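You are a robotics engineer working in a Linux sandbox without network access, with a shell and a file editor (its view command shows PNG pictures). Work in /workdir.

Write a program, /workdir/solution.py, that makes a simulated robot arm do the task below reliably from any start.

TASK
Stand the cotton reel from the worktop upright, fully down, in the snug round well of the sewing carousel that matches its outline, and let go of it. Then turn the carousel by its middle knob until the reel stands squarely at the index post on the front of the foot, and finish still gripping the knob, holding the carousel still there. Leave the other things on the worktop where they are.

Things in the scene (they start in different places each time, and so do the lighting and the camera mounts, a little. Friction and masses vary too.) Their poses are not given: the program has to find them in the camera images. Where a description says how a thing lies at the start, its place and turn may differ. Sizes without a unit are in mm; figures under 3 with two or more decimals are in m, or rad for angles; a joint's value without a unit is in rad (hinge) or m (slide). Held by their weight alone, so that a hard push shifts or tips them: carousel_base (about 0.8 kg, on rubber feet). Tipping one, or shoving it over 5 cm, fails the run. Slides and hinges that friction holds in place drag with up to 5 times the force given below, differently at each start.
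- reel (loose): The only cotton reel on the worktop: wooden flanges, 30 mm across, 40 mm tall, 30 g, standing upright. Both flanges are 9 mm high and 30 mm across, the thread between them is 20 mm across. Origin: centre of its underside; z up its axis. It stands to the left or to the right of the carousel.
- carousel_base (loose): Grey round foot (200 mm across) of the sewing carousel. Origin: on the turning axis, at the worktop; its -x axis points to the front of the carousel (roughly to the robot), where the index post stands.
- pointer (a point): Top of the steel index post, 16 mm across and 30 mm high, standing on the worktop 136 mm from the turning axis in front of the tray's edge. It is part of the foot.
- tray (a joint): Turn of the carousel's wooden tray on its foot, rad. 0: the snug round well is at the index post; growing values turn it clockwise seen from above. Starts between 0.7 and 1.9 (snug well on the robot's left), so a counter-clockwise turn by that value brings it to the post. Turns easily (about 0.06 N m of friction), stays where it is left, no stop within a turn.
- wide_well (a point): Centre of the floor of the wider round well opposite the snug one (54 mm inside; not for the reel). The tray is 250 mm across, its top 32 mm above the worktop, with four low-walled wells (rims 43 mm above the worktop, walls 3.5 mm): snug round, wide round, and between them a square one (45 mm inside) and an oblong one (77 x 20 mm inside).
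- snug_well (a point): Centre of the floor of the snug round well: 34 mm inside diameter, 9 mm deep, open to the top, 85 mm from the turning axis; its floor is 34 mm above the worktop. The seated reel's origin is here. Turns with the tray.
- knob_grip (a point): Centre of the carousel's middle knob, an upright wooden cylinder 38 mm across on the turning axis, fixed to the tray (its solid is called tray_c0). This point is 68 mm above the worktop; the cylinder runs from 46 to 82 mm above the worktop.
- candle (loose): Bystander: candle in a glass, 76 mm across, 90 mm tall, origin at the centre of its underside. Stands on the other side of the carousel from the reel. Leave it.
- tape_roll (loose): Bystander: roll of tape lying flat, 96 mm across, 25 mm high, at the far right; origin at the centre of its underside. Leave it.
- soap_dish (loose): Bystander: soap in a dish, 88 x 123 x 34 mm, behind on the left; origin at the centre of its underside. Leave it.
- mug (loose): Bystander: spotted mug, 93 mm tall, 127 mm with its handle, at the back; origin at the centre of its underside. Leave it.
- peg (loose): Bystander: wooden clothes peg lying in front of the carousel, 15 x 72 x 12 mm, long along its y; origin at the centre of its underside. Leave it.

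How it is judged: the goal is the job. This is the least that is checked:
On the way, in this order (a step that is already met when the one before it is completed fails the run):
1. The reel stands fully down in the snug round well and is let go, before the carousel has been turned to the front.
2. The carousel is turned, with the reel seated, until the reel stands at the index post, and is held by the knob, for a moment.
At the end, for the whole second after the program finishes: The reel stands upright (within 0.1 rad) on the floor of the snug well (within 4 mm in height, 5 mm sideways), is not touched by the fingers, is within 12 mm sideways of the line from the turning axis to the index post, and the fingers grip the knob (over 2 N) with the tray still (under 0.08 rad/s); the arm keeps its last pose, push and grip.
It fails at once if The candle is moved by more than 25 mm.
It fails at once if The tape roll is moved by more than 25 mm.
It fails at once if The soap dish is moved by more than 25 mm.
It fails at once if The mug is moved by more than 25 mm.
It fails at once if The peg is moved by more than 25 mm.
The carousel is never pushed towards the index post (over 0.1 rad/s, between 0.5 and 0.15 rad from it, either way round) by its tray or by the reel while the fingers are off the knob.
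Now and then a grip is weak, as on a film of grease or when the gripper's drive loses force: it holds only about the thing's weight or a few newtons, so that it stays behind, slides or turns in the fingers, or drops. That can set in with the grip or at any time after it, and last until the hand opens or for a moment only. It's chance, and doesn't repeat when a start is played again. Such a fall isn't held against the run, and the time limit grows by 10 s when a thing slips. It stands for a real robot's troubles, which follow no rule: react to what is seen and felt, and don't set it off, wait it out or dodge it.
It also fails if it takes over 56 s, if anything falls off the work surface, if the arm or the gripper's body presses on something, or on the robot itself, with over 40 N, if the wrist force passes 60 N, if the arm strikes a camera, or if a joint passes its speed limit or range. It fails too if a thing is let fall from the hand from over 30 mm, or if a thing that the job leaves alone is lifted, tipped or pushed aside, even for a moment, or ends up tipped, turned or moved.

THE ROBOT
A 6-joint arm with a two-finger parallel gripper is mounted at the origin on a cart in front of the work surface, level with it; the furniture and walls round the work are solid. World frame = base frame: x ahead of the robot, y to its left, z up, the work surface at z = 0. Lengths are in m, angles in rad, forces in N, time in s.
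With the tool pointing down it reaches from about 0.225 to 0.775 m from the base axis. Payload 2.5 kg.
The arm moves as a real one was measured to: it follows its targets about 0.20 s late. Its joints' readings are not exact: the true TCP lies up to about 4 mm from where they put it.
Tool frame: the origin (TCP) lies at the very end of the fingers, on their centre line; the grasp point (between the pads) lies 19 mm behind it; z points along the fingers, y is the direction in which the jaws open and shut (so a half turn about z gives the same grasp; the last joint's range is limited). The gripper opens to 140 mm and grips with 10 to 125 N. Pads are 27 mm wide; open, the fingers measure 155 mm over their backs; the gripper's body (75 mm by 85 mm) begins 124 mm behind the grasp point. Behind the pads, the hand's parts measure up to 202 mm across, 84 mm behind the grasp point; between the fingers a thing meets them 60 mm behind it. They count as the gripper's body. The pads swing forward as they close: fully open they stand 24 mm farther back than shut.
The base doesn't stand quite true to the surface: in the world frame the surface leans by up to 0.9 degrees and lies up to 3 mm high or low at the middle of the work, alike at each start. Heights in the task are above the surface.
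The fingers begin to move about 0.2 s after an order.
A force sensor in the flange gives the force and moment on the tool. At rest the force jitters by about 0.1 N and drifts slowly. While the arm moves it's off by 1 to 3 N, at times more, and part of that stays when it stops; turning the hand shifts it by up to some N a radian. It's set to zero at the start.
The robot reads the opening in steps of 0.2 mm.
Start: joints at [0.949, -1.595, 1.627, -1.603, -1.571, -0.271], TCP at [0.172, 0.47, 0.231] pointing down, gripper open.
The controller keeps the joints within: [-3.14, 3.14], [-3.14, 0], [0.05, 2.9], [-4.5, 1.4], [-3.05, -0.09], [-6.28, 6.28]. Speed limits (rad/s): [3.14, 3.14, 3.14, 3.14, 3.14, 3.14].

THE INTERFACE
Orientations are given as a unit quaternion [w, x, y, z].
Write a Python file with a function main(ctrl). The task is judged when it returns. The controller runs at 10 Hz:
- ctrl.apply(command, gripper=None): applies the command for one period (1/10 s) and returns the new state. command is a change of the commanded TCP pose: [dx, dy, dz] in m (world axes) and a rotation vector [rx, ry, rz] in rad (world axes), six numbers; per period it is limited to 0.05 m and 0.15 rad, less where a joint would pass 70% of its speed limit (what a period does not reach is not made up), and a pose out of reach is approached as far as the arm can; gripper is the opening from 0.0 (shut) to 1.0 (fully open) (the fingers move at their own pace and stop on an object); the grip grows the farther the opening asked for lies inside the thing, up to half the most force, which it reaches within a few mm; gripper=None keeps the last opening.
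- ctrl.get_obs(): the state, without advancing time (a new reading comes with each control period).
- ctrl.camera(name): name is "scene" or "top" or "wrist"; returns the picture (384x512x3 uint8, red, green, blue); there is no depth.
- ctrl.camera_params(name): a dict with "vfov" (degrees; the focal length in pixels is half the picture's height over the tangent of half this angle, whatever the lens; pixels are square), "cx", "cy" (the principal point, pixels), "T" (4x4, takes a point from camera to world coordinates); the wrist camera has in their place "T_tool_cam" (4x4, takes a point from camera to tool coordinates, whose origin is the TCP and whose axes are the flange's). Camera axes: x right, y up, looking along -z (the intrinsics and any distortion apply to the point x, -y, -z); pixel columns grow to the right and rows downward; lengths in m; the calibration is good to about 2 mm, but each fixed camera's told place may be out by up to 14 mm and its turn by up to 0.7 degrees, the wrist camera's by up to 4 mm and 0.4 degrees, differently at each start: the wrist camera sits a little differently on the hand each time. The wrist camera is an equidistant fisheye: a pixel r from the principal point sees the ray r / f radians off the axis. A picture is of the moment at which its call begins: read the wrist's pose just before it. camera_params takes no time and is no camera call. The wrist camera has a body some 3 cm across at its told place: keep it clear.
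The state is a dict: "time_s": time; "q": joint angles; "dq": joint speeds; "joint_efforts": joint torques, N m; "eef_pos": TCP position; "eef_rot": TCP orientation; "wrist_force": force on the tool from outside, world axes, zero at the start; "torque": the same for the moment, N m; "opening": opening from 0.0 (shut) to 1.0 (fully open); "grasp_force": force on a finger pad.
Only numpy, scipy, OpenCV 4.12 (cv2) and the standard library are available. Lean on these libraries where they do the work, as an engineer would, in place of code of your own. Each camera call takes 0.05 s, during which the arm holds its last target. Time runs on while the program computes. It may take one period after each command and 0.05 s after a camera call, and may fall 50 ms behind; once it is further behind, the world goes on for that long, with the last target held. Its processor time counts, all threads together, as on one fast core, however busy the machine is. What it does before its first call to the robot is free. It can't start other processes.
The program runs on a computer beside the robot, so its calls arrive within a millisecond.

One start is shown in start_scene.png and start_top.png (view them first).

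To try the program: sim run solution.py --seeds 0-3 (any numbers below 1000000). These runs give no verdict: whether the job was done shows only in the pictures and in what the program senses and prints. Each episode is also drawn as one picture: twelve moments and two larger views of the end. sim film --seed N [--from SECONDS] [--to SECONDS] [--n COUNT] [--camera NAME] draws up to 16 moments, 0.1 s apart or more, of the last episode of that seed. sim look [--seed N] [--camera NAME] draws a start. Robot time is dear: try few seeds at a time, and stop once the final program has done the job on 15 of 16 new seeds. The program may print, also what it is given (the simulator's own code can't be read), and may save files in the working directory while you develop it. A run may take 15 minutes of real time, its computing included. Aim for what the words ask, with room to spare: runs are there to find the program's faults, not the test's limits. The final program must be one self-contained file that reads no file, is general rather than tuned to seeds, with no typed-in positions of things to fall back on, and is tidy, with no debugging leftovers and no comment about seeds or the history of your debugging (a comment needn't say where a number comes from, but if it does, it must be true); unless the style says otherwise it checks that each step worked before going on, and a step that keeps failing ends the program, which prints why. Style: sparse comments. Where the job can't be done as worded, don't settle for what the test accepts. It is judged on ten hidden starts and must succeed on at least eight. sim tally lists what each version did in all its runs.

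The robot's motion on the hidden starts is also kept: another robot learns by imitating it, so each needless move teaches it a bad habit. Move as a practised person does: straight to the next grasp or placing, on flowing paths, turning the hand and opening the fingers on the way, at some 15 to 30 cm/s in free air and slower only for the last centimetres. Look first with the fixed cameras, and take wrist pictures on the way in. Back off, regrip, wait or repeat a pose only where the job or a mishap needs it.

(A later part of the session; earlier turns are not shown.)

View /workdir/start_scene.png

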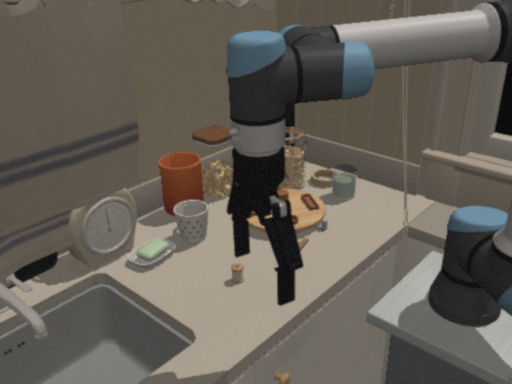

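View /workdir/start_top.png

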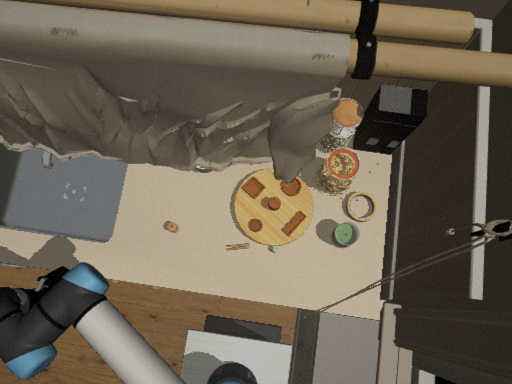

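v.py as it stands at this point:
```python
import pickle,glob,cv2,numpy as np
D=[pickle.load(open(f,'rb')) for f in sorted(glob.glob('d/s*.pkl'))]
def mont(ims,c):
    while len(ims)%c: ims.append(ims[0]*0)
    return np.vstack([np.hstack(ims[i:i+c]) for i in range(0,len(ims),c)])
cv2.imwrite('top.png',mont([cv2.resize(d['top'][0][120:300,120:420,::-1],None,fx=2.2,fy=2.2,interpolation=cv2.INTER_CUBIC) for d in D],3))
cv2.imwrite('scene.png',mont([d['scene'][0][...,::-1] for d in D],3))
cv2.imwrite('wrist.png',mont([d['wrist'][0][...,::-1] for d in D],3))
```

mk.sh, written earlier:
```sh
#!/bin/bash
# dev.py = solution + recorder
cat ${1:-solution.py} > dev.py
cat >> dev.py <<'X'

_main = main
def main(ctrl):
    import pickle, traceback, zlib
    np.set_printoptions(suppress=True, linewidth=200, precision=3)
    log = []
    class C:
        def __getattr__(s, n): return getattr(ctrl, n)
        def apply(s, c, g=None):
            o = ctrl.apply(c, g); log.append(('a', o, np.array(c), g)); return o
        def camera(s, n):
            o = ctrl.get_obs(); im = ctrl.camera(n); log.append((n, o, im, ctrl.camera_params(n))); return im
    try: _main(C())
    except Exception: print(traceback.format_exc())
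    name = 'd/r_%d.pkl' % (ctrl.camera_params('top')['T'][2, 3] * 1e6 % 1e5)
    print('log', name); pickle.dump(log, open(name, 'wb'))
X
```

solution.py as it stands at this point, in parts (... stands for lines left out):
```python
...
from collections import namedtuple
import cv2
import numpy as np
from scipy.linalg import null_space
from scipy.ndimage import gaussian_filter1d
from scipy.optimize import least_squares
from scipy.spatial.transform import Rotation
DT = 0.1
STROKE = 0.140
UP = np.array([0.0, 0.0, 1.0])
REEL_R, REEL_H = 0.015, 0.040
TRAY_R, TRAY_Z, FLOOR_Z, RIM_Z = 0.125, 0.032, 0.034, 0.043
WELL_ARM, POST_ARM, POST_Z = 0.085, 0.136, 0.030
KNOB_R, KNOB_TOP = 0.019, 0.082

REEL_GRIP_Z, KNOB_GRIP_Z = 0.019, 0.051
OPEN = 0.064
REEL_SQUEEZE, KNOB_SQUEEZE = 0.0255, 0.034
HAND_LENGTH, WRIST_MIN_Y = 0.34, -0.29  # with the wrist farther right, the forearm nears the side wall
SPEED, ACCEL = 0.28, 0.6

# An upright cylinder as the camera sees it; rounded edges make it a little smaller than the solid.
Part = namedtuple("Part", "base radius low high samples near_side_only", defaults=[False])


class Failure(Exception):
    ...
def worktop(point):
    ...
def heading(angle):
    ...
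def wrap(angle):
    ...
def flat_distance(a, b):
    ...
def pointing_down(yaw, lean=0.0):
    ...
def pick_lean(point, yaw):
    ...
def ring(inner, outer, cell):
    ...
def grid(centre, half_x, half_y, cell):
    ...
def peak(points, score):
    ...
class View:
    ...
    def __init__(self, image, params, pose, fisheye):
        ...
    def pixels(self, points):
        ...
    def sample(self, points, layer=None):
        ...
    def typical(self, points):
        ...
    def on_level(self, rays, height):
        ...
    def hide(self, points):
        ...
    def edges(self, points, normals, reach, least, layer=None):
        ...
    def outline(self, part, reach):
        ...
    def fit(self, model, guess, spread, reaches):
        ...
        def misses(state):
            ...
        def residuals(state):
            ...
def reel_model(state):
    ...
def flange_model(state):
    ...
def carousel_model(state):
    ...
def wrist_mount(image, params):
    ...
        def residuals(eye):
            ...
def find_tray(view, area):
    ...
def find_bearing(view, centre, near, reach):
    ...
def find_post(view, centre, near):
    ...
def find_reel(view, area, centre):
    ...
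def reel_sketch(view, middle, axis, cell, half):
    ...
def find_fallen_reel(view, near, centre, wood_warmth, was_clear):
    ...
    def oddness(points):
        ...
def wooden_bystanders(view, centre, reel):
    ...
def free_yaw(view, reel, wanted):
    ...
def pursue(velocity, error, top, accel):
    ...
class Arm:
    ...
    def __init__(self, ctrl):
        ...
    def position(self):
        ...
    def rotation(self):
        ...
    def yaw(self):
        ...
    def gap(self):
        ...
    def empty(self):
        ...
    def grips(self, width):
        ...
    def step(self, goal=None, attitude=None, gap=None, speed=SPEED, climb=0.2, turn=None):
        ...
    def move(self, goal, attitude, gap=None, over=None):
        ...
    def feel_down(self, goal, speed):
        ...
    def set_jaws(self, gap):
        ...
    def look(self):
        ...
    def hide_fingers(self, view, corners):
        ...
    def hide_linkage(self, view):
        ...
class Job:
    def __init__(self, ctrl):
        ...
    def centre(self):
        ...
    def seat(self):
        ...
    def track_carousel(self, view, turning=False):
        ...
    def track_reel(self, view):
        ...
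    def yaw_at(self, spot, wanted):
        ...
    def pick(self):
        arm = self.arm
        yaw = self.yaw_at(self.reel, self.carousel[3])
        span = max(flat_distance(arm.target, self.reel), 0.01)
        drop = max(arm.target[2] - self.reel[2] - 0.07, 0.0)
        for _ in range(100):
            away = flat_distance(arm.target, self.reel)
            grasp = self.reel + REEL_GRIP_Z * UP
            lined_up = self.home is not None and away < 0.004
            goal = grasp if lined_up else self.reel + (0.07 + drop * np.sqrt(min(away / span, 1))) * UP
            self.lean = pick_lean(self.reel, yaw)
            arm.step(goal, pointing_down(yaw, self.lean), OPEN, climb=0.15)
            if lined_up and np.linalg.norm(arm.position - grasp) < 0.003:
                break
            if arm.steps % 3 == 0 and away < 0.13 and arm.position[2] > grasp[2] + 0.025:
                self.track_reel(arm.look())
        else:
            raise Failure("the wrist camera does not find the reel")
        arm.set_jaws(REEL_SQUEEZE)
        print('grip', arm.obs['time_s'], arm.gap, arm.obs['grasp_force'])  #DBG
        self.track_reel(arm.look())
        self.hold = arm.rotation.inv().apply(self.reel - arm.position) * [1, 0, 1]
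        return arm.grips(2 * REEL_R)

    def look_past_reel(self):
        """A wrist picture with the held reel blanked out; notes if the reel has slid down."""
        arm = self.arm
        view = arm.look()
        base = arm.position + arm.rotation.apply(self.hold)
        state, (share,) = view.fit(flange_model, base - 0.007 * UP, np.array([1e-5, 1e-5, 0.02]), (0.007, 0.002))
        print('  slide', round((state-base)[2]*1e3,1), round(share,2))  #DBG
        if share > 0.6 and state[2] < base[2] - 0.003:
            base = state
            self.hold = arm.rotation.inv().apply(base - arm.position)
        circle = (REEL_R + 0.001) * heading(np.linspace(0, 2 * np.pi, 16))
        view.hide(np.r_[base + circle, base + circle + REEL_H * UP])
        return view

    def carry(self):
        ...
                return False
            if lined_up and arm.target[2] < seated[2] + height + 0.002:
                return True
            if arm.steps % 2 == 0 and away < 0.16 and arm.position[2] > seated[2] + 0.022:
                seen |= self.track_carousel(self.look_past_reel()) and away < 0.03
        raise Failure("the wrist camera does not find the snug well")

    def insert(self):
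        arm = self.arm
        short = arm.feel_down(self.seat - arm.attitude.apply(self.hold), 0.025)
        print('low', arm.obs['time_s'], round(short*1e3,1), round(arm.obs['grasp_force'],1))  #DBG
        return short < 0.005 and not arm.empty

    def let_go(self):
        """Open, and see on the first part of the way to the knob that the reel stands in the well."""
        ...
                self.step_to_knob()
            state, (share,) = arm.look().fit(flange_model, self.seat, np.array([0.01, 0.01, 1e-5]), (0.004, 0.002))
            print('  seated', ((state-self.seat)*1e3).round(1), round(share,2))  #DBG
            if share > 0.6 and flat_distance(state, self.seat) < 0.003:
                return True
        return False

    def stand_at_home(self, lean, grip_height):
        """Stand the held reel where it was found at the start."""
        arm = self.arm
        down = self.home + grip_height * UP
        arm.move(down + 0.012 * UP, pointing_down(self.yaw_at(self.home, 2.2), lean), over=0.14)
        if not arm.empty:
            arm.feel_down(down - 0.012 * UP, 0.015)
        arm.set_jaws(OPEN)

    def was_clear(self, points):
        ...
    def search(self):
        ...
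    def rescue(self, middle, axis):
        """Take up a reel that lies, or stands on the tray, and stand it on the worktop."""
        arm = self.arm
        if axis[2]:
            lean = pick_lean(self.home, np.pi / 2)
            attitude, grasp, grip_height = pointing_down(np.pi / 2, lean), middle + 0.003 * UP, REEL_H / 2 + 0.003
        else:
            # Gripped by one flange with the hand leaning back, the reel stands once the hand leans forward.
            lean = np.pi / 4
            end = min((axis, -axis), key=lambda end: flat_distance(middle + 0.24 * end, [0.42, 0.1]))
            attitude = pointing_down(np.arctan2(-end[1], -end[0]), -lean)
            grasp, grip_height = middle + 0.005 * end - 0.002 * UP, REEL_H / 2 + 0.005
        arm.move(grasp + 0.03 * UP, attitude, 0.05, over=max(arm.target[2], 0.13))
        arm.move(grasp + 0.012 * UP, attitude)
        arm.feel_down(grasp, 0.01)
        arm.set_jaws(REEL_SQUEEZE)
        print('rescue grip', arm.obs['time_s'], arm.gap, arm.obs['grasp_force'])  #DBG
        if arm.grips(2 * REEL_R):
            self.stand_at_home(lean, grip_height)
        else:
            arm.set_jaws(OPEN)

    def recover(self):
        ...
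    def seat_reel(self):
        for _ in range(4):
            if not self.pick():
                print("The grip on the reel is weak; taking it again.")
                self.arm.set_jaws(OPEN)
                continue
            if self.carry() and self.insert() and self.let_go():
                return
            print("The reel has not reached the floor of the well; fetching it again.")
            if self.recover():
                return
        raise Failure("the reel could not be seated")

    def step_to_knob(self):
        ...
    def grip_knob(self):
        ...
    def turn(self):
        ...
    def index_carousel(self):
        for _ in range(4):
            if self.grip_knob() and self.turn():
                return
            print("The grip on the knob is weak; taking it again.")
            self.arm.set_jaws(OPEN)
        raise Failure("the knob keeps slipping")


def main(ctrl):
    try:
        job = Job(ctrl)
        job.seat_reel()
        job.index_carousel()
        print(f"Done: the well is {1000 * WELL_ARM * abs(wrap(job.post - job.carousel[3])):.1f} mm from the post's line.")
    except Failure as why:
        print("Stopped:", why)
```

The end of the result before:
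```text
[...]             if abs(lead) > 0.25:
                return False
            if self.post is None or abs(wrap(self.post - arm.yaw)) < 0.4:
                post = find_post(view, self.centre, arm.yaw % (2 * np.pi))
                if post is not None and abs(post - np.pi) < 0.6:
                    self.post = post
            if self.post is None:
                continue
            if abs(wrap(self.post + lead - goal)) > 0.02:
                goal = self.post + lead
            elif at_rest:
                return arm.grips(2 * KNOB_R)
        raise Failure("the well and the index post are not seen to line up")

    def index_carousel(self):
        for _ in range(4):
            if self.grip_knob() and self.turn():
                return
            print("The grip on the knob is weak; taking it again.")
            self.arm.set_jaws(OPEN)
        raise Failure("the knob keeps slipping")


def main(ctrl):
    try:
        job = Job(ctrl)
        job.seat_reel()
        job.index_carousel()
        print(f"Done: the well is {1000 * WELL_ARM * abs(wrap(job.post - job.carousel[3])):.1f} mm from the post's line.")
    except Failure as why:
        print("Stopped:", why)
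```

```bash
cd /workdir; python3 - <<'E'
s=open('solution.py').read()
def rep(a,b):
    global s
    assert s.count(a)==1,(a,s.count(a)); s=s.replace(a,b)
rep('''    def insert(self):
        arm = self.arm
''','''    def sees_reel_seated(self):
        state, (share,) = self.arm.look().fit(flange_model, self.seat, np.array([0.01, 0.01, 1e-5]), (0.004, 0.002))
        print('  seated', ((state-self.seat)*1e3).round(1), round(share,2))  #DBG
        return share > 0.6 and flat_distance(state, self.seat) < 0.003

    def insert(self):
        """Lower the reel into the well; an early touch is the rim, unless the reel has slid down ahead."""
        arm = self.arm
''')
rep("return short < 0.005 and not arm.empty","return not arm.empty and (short < 0.005 or self.sees_reel_seated())")
a=s.index("        arm = self.arm\n        arm.set_jaws(OPEN)\n        for _ in range(3):"); b=s.index("    def stand_at_home")
s=s[:a]+'''        self.arm.set_jaws(OPEN)
        for _ in range(3):
            self.step_to_knob()
            self.step_to_knob()
            if self.sees_reel_seated():
                return True
        return False

'''+s[b:]
rep("[0.42, 0.1]))","WRIST_ROOM))")
rep("SPEED, ACCEL = ","WRIST_ROOM = (0.42, 0.1)  # a steeply leaning hand keeps its wrist towards here, away from the walls\nSPEED, ACCEL = ")
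rep('''        print(f"Done: the well is {1000 * WELL_ARM * abs(wrap(job.post - job.carousel[3])):.1f} mm from the post's line.")
''','''        offset = WELL_ARM * abs(wrap(job.post - job.carousel[3]))
        print(f"Done: the reel's well is seen {1000 * offset:.1f} mm from the line to the post.")
''')
open('solution.py','w').write(s)
E
F='^ *(car|post|reel)'
./mk.sh; cat >> dev.py <<'X'
_p = Job.pick
def pick(self, n=[0]):
    r = _p(self); n[0] += 1
    if n[0] == 1: self.hold[1] += 0.004
    return r
Job.pick = pick
X
sim run dev.py --seeds 21-22 | grep -vE "$F|slide"
./mk.sh; cat >> dev.py <<'X'
_p = Job.pick
def pick(self, n=[0]):
    n[0] += 1
    global REEL_GRIP_Z
    REEL_GRIP_Z = 0.029 if n[0] == 1 else 0.019
    r = _p(self); REEL_GRIP_Z = 0.019
    if n[0] == 1: self.hold = self.hold + self.arm.rotation.inv().apply([0, 0, 0.01])
    return r
Job.pick = pick
X
sim run dev.py --seeds 23 | grep -vE "$F"
```

```text
seed 21: ran (17.84 s, 0.39 s of it while the program computed)
  peaks (forces smoothed over 0.04 s; joint_speed as a share of its limit): {'wrist_N': 11.02, 'joint_speed': 0.27}
  printed:
    grip 3.4583 0.026467 26.162916797184153
    low 6.1583 0.8 26.0
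      seated [-3.4  0.8  0. ] 1.0
      seated [-3.3  0.8 -0. ] 1.0
      seated [-3.1  0.  -0. ] 0.5
    The reel has not reached the floor of the well; fetching it again.
       spot [0.42  0.079] 0.42
    fallen None 0.65
       spot [0.418 0.073] 0.34
    fallen None 0.65
       spot [0.409 0.106] 0.13
       spot [0.627 0.114] 0.94
    fallen (array([0.624, 0.115, 0.057]), array([0., 0., 1.])) 0.9408569
    knob 13.7917 0.03582 47.30697266757488 [-5.6  1.2  7.1]
    Done: the reel's well is seen 1.2 mm from the line to the post.
    log d/r_8699.pkl
seed 22: ran (14.46 s, 0.06 s of it while the program computed)
  peaks (forces smoothed over 0.04 s; joint_speed as a share of its limit): {'wrist_N': 13.72, 'joint_speed': 0.31}
  printed:
    grip 5.0083 0.026069000000000002 17.37744622547325
    low 8.8583 1.0 17.4
      seated [-2.8 -0.8  0. ] 1.0
    knob 10.7083 0.03582 47.22970135509968 [-4.9 -1.8  7.4]
    Done: the reel's well is seen 1.4 mm from the line to the post.
    log d/r_4183.pkl
seed 21 drawn, picture: /workdir/pics/film_66_21.png
seed 22 drawn, picture: /workdir/pics/film_66_22.png
2 run
seed 23: ran (14.76 s, 0.06 s of it while the program computed)
  peaks (forces smoothed over 0.04 s; joint_speed as a share of its limit): {'wrist_N': 19.98, 'joint_speed': 0.33}
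  printed:
    grip 4.8083 0.026268000000000003 22.56880106840981
      slide -10.8 0.96
      slide -0.1 0.96
      slide -0.1 0.96
      slide -0.1 0.96
      slide -0.0 0.96
    low 8.9083 0.8 22.4
      seated [-0.1 -0.4 -0. ] 1.0
    knob 10.7583 0.03582 47.29116976261139 [-7.8  2.   8.6]
    Done: the reel's well is seen 1.2 mm from the line to the post.
    log d/r_94535.pkl
seed 23 drawn, picture: /workdir/pics/film_67_23.png
1 run
```

```bash
cd /workdir; python3 - <<'E'
s=open('solution.py').read()
def rep(a,b):
    global s
    assert s.count(a)==1,(a,s.count(a)); s=s.replace(a,b)
rep('''        state, (share,) = self.arm.look().fit(flange_model, self.seat,''','''        view = self.arm.look()
        self.track_carousel(view)
        state, (share,) = view.fit(flange_model, self.seat,''')
open('solution.py','w').write(s)
E
F='^ *(car|post|reel)'
for o in 0.004:21 0.010:22; do ./mk.sh; cat >> dev.py <<X
_p = Job.insert
def ins(self, n=[0]):
    n[0] += 1
    if n[0] == 1:
        self.hold[1] += ${o%:*}
        self.arm.move(self.seat - self.arm.attitude.apply(self.hold) + 0.013 * UP, self.arm.attitude)
        for _ in range(3): self.arm.step()
    return _p(self)
Job.insert = ins
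X
sim run dev.py --seeds ${o#*:} | grep -vE "$F|slide"; done
```

```text
seed 21: ran (12.61 s, 0.06 s of it while the program computed)
  peaks (forces smoothed over 0.04 s; joint_speed as a share of its limit): {'wrist_N': 10.17, 'joint_speed': 0.27}
  printed:
    grip 3.4583 0.026467 26.162916797184153
    low 6.7583 0.6 26.2
      seated [-2.7  0.8 -0. ] 1.0
    knob 8.6083 0.03582 47.291896641254425 [-5.2  1.1  6.1]
    Done: the reel's well is seen 1.3 mm from the line to the post.
    log d/r_8699.pkl
seed 21 drawn, picture: /workdir/pics/film_68_21.png
1 run
seed 22: ran (36.52 s, 0.32 s of it while the program computed)
  peaks (forces smoothed over 0.04 s; joint_speed as a share of its limit): {'wrist_N': 21.28, 'joint_speed': 0.31}
  printed:
    grip 5.0 0.026069000000000002 17.378089168714723
    low 9.25 8.0 19.1
      seated [-5.5 -7.9  0. ] 0.96
    The reel has not reached the floor of the well; fetching it again.
       spot [ 0.441 -0.35 ] 0.96
       spot [ 0.577 -0.318] 0.08
    fallen (array([ 0.441, -0.347,  0.024]), array([0., 0., 1.])) 0.9591387
    grip 16.1833 0.026069000000000002 16.818116327951884
    low 19.7833 6.7 9.3
      seated [-0.2 -3.3  0. ] 0.83
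    The reel has not reached the floor of the well; fetching it again.
       spot [ 0.447 -0.348] 0.97
       spot [ 0.575 -0.32 ] 0.07
    fallen (array([ 0.447, -0.347,  0.025]), array([0., 0., 1.])) 0.9652591
    grip 26.9167 0.026069000000000002 13.859726625639723
    low 30.7667 0.7 13.8
      seated [ 0.3  0.2 -0. ] 1.0
    knob 32.6167 0.03582 47.30074614286423 [-5.6 -1.9  8. ]
    Done: the reel's well is seen 0.4 mm from the line to the post.
    log d/r_4183.pkl
seed 22 drawn, picture: /workdir/pics/film_69_22.png
1 run
```

```bash
cd /workdir; sim run dev.py --seeds 22 | sed -n '/grip 5/,/low 19/p'; python3 - <<'E'
import pickle,cv2
from v import mont
L=pickle.load(open('d/r_4183.pkl','rb')); out=[]
for e in [e for e in L if e[0]=='wrist' and (8<e[1]['time_s']<10 or 14<e[1]['time_s']<20.2)][-16:]:
    im=cv2.resize(e[2][100:300,200:350,::-1],None,fx=1.65,fy=1.65,interpolation=cv2.INTER_CUBIC); cv2.putText(im,'%.2f'%e[1]['time_s'],(3,14),0,.5,(0,0,255)); out.append(im)
cv2.imwrite('z.png',mont(out,7))
E
```

View /workdir/z.png

```text
    grip 5.0083 0.026069000000000002 17.37744622547325
    reel 5.01 [ 440. -347.   24.] [ 440.2 -347.6    4.5] 0.5
      slide -0.1 0.92
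    car 6.76 [514. -40. 123.] [ 581.9   45.     4.3 2006.3] 0.82 0.86 0.67
      slide -0.3 0.92
    car 7.01 [527.  18. 123.] [ 582.1   44.8    3.9 2005.2] 0.81 1.0 0.19
      slide -0.1 0.96
    car 7.26 [537.  71. 123.] [ 582.5   44.8    3.4 2007. ] 0.69 1.0 0.33
      slide -0.3 0.92
    car 7.51 [544. 107. 117.] [ 582.4   44.6    2.9 2004.7] 0.64 0.78 0.19
      slide -0.2 0.92
    car 7.76 [546. 120. 102.] [ 582.3   44.7    2.7 2005.4] 0.57 0.52 0.17
      slide -0.1 0.92
    car 8.01 [547. 122.  86.] [ 582.4   44.5    2.7 2005.2] 0.52 0.5 0.19
    low 9.2583 8.0 19.1
    car 9.26 [539. 118.  65.] [ 582.    44.5    2.6 2007.4] 0.48 0.34 0.08
      seated [-5.3 -7.8  0. ] 0.96
    The reel has not reached the floor of the well; fetching it again.
       spot [ 0.441 -0.35 ] 0.96
       spot [ 0.577 -0.318] 0.08
    fallen (array([ 0.441, -0.347,  0.024]), array([0., 0., 1.])) 0.95836747
    reel 14.91 [ 441. -347.   94.] [ 441.2 -346.8    4.5] 1.0
    reel 15.26 [ 441. -347.   64.] [ 441.1 -346.7    4.5] 1.0
    grip 16.2083 0.026069000000000002 16.82055544333707
    reel 16.21 [ 441. -347.   24.] [ 441.3 -347.     4.5] 0.5
    WEAK 17.36 25.9 5.87
    WEAK 17.46 25.7 6.96
    WEAK 17.56 25.7 6.96
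    WEAK 17.66 25.7 6.96
    WEAK 17.76 25.7 6.96
    WEAK 17.86 25.7 6.96
    WEAK 17.96 25.7 6.96
    WEAK 18.06 25.7 6.96
      slide -1.1 0.88
    car 18.06 [517. -11. 123.] [ 582.2   45.     3.6 2004.3] 0.73 0.98 0.62
    WEAK 18.21 25.7 6.96
    WEAK 18.31 25.7 6.96
      slide -1.6 0.75
    car 18.31 [530.  47. 123.] [ 582.4   44.8    3.5 2005.4] 0.76 1.0 0.23
    WEAK 18.46 25.7 6.97
    WEAK 18.56 25.7 6.97
      slide -1.8 0.67
    car 18.56 [540.  93. 121.] [ 582.3   44.8    3.1 2008.9] 0.64 0.7 0.31
    WEAK 18.71 25.7 6.97
    WEAK 18.81 25.7 6.96
      slide -1.8 0.75
    car 18.81 [545. 117. 110.] [ 582.4   44.6    2.8 2003.8] 0.6 0.61 0.19
    WEAK 18.96 25.7 6.96
    WEAK 19.06 25.7 6.96
      slide -1.6 0.67
    car 19.06 [546. 122.  94.] [ 582.4   44.6    2.7 2003.4] 0.57 0.45 0.17
    WEAK 19.21 25.7 6.96
    WEAK 19.31 25.7 6.96
    low 19.7083 9.7 11.7
```

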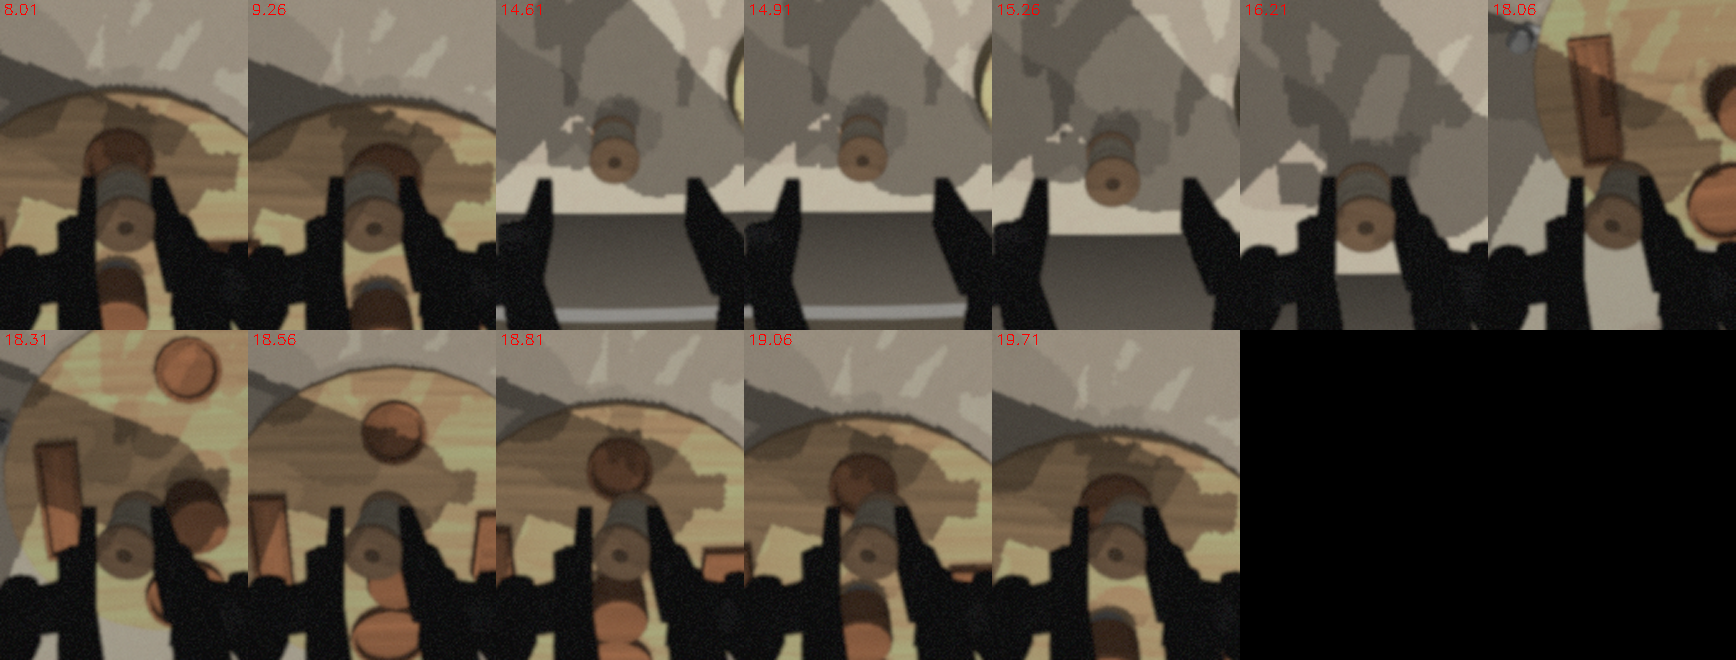

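```bash
cd /workdir; python3 - <<'E'
import pickle,glob,numpy as np,os
np.set_printoptions(suppress=True,precision=3,linewidth=200)
L=pickle.load(open('d/r_4183.pkl','rb'))
for e in L:
    o=e[1]
    if e[0]=='a' and (15.6<o['time_s']<17.8): print(round(o['time_s'],2),o['eef_pos'],round(o['opening']*140,1),round(o['grasp_force'],2),o['wrist_force'].round(1),o['torque'].round(2))
for f in sorted(glob.glob('d/r_*'),key=os.path.getmtime):
    L=pickle.load(open(f,'rb')); g=[e[1]['grasp_force'] for e in L if e[0]=='a' and e[1]['opening']<.2 and e[1]['grasp_force']>1][:32]
    print(f,np.round(g[::3],1))
E
sim film --seed 22 --from 16.6 --to 17.7 --n 12 --camera wrist; cp pics/$(ls -t pics | head -1) f.png
```

View /workdir/f.png

```text
15.61 [ 0.441 -0.347  0.029] 64.1 0.0 [ 0.2 -0.8  0.5] [0.31 0.   0.02]
15.71 [ 0.441 -0.347  0.026] 64.1 0.0 [ 0.2 -1.2  0.1] [ 0.3  -0.01  0.02]
15.81 [ 0.441 -0.347  0.024] 64.1 0.0 [ 0.6 -1.1  0.4] [ 0.29 -0.    0.01]
15.91 [ 0.441 -0.347  0.024] 64.1 0.0 [ 0.6 -1.   0.6] [ 0.29 -0.    0.02]
16.01 [ 0.441 -0.347  0.024] 41.6 0.0 [ 0.3 -1.   0.6] [ 0.29 -0.02  0.02]
16.11 [ 0.441 -0.347  0.024] 26.1 16.46 [ 0.4 -0.7  1.8] [ 0.27 -0.05  0.01]
16.21 [ 0.441 -0.347  0.024] 26.1 16.82 [ 0.5 -0.8  1.8] [ 0.27 -0.02  0.02]
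16.36 [ 0.441 -0.347  0.024] 26.1 16.77 [ 0.6 -1.2 -0.4] [ 0.32 -0.01  0.01]
16.46 [ 0.441 -0.347  0.027] 26.1 16.77 [-0.2 -0.7 -0.8] [ 0.32 -0.01  0.01]
16.56 [ 0.441 -0.346  0.034] 26.1 16.77 [ 0.6 -0.6 -1.3] [ 0.26 -0.01  0.  ]
16.66 [ 0.442 -0.343  0.047] 26.1 16.77 [ 0.6 -1.3 -1.1] [ 0.21 -0.01  0.02]
16.76 [ 0.444 -0.336  0.064] 26.1 16.77 [-0.4 -0.7  0.2] [0.2  0.02 0.01]
16.86 [ 0.447 -0.324  0.083] 26.1 16.77 [ 0.6 -1.5  0.1] [0.17 0.01 0.  ]
16.96 [ 0.451 -0.305  0.099] 26.1 16.77 [-0.2 -2.8 -0.1] [0.17 0.04 0.03]
17.06 [ 0.457 -0.282  0.112] 26.1 16.78 [ 1.  -1.8  1.7] [0.23 0.02 0.03]
17.16 [ 0.463 -0.256  0.119] 26.1 16.77 [-0.1 -1.1  0.7] [0.27 0.03 0.01]
17.26 [ 0.469 -0.229  0.122] 26.1 16.77 [ 0.7 -0.9  0.5] [0.28 0.02 0.01]
17.36 [ 0.474 -0.202  0.123] 25.9 5.87 [ 3.9 -0.1 -1.1] [ 0.43 -0.45  0.12]
17.46 [ 0.481 -0.175  0.123] 25.7 6.96 [-0.4 -1.6 -0.8] [0.3  0.04 0.03]
17.56 [ 0.487 -0.148  0.123] 25.7 6.96 [ 1.1 -1.2 -0. ] [0.3  0.05 0.03]
17.66 [ 0.493 -0.121  0.123] 25.7 6.96 [ 2.2 -1.9 -0. ] [0.29 0.06 0.04]
17.76 [ 0.499 -0.093  0.123] 25.7 6.96 [ 2.1 -2.   0.7] [0.29 0.06 0.03]
d/r_75625.pkl []
d/r_95866.pkl [6.3 6.4 6.5 6.5 6.5 6.5 6.5 6.5 6.5]
d/r_64764.pkl [7.9 8.1 8.1 8.1 8.1 8.1 8.1 8.1 8.1 8.1 8.1]
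d/r_57891.pkl [8.1 8.3 8.3 8.3 8.3 8.3 8.3 8.3 8.3]
d/r_2571.pkl [6.3 6.4 6.4 6.4 6.4 6.4 6.4 6.4 6.4 6.4 6.4]
d/r_90148.pkl [18.  18.2 18.2 18.2 18.2 18.2 18.2 18.2 18.2 18.2 18.2]
d/r_96834.pkl [18.7 18.8 18.8 18.8 18.8 18.8 18.8 18.8 18.8 18.8 18.8]
d/r_63541.pkl [13.3 13.4 13.4 13.4 13.4 13.4 13.4 13.4 13.4 13.4 13.4]
d/r_89843.pkl [16.2 16.4 16.4 16.4 16.4 16.4 16.4 16.4 16.4 16.6]
d/r_96767.pkl [21.2 21.3 21.3 21.3 21.3 21.3 21.3 21.3 21.3 21.3]
d/r_65883.pkl [18.3 18.4 18.4 18.4 18.4 18.4 18.4 18.4 18.4 18.4]
d/r_94917.pkl [15.3 15.4 15.4 15.4 15.4 15.4 15.4 15.4 15.4 15.4 15.4]
d/r_92496.pkl [18.7 18.8 18.8 18.8 18.8 18.8 18.8 18.8 18.8 18.8 18.8]
d/r_81691.pkl [19.6 19.8 19.8 19.8 19.8 19.8 19.8 19.8 19.8 19.8 19.8]
d/r_83347.pkl [12.5 12.7 12.7 12.7 12.7 12.7 12.7 12.7 12.7 12.7 12.7]
d/r_77969.pkl [18.4 18.6 18.7 18.7 18.7 18.7 18.7 18.7 18.7 18.7 18.7]
d/r_66793.pkl [21.6 21.8 21.8 21.8 21.8 21.8 21.8 21.8 21.8 21.8 21.8]
d/r_98017.pkl [16.6 16.8 16.8 16.8 22.5 22.5 22.5 22.5 22.5 22.5 22.5]
d/r_67983.pkl [20.5 20.6 20.6 20.6 21.9 21.8 21.8 21.8 21.8 21.8 21.8]
d/r_61935.pkl [16.5 16.6 16.6 16.6 16.6 16.6]
d/r_97713.pkl [18.5 18.6 18.6 18.6 18.6 18.6 22.  21.9 21.9 21.9 21.9]
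d/r_90508.pkl [21.6 21.7 21.7 21.7 21.7 21.7 16.4 15.9 15.9 15.9 15.9]
d/r_83478.pkl [16.1 16.3 16.3 16.3 16.3 16.3 21.9 21.8 21.8 21.8 21.8]
d/r_94535.pkl [22.3 22.4 22.4 22.4 22.4 22.4 22.4 22.4 22.4 22.4 22.4]
d/r_8699.pkl [25.9 26.  26.  26.  26.  26.  26.  26.  26.  26.1 26. ]
d/r_4183.pkl [17.  17.3 17.3 17.3 17.3 17.3 17.3 17.3 17.3 17.3 17.3]
picture: /workdir/pics/part_1_22.png
```

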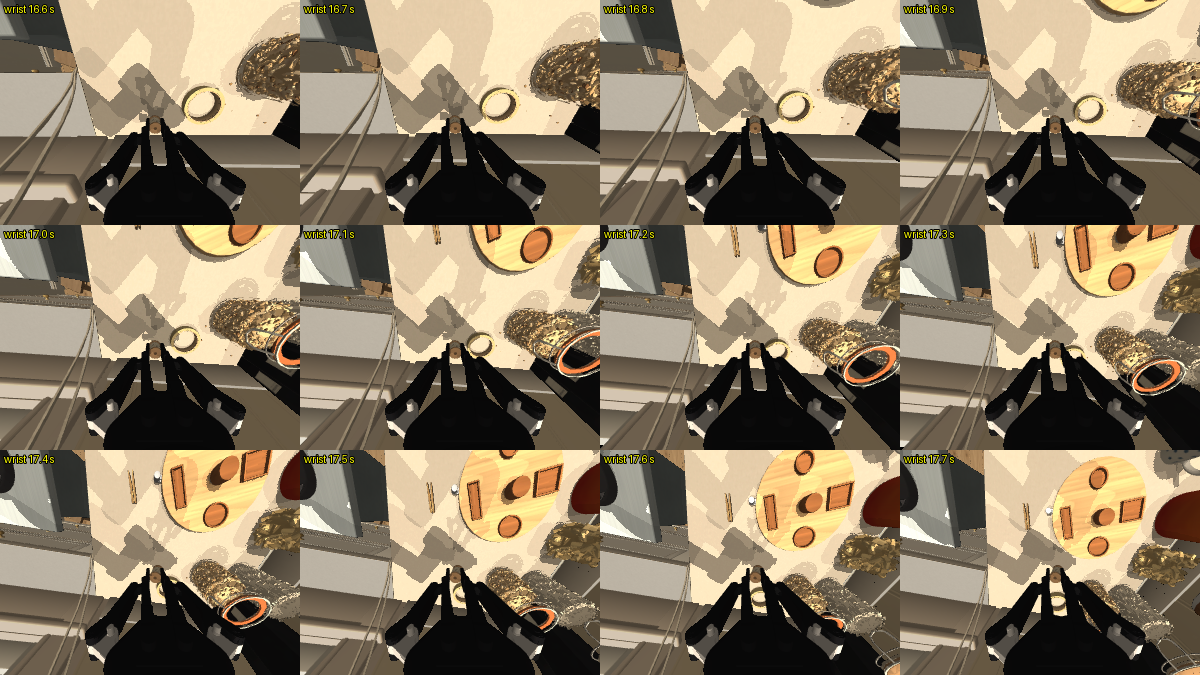

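```bash
cd /workdir; sed -i 's/flat_distance(state, self.seat) < 0.003$/flat_distance(state, self.seat) < 0.0035/' solution.py; cp solution.py dbg.py; sed -i '/#DBG/d' solution.py; python3 -m pyflakes solution.py 2>&1 | head; awk 'length>120' solution.py; wc -l solution.py; sim run solution.py --seeds 1000-1007
cat > ends.py <<'E'
import sys,glob,os,cv2,numpy as np
from v import mont
out=[]
for s in range(int(sys.argv[1]),int(sys.argv[2])+1):
    f=max(glob.glob('pics/film_*_%d.png'%s),key=os.path.getmtime); im=cv2.resize(cv2.imread(f)[770:1010,190:430],None,fx=2,fy=2,interpolation=cv2.INTER_CUBIC); cv2.putText(im,str(s),(3,18),0,.6,(0,0,255),2); out.append(im)
cv2.imwrite('z.png',mont(out,4))
E
python3 ends.py 1000 1007
```

View /workdir/z.png

```text
729 solution.py
seed 1000: ran (11.75 s)
  peaks (forces smoothed over 0.04 s; joint_speed as a share of its limit): {'wrist_N': 12.19, 'joint_speed': 0.27}
  printed:
    Done: the reel's well is seen 0.6 mm from the line to the post.
seed 1001: ran (11.15 s)
  peaks (forces smoothed over 0.04 s; joint_speed as a share of its limit): {'wrist_N': 8.52, 'joint_speed': 0.4}
  printed:
    Done: the reel's well is seen 0.1 mm from the line to the post.
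seed 1002: ran (13.95 s)
  peaks (forces smoothed over 0.04 s; joint_speed as a share of its limit): {'wrist_N': 11.73, 'joint_speed': 0.33}
  printed:
    Done: the reel's well is seen 0.5 mm from the line to the post.
seed 1003: ran (12.35 s)
  peaks (forces smoothed over 0.04 s; joint_speed as a share of its limit): {'wrist_N': 13.64, 'joint_speed': 0.27}
  printed:
    Done: the reel's well is seen 1.2 mm from the line to the post.
seed 1004: ran (32.26 s, 0.51 s of it while the program computed)
  peaks (forces smoothed over 0.04 s; joint_speed as a share of its limit): {'wrist_N': 18.32, 'joint_speed': 0.44}
  printed:
    The reel has not reached the floor of the well; fetching it again.
    Done: the reel's well is seen 0.0 mm from the line to the post.
seed 1005: ran (14.1 s)
  peaks (forces smoothed over 0.04 s; joint_speed as a share of its limit): {'wrist_N': 15.54, 'joint_speed': 0.28}
  printed:
    Done: the reel's well is seen 0.1 mm from the line to the post.
seed 1006: ran (12.3 s)
  peaks (forces smoothed over 0.04 s; joint_speed as a share of its limit): {'wrist_N': 16.05, 'joint_speed': 0.27}
  printed:
    Done: the reel's well is seen 0.7 mm from the line to the post.
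seed 1007: ran (12.1 s)
  peaks (forces smoothed over 0.04 s; joint_speed as a share of its limit): {'wrist_N': 11.69, 'joint_speed': 0.27}
  printed:
    Done: the reel's well is seen 0.2 mm from the line to the post.
seed 1000 drawn, picture: /workdir/pics/film_78_1000.png
seed 1001 drawn, picture: /workdir/pics/film_78_1001.png
seed 1002 drawn, picture: /workdir/pics/film_78_1002.png
seed 1003 drawn, picture: /workdir/pics/film_78_1003.png
seed 1004 drawn, picture: /workdir/pics/film_78_1004.png
seed 1005 drawn, picture: /workdir/pics/film_78_1005.png
seed 1006 drawn, picture: /workdir/pics/film_78_1006.png
seed 1007 drawn, picture: /workdir/pics/film_78_1007.png
8 run
```

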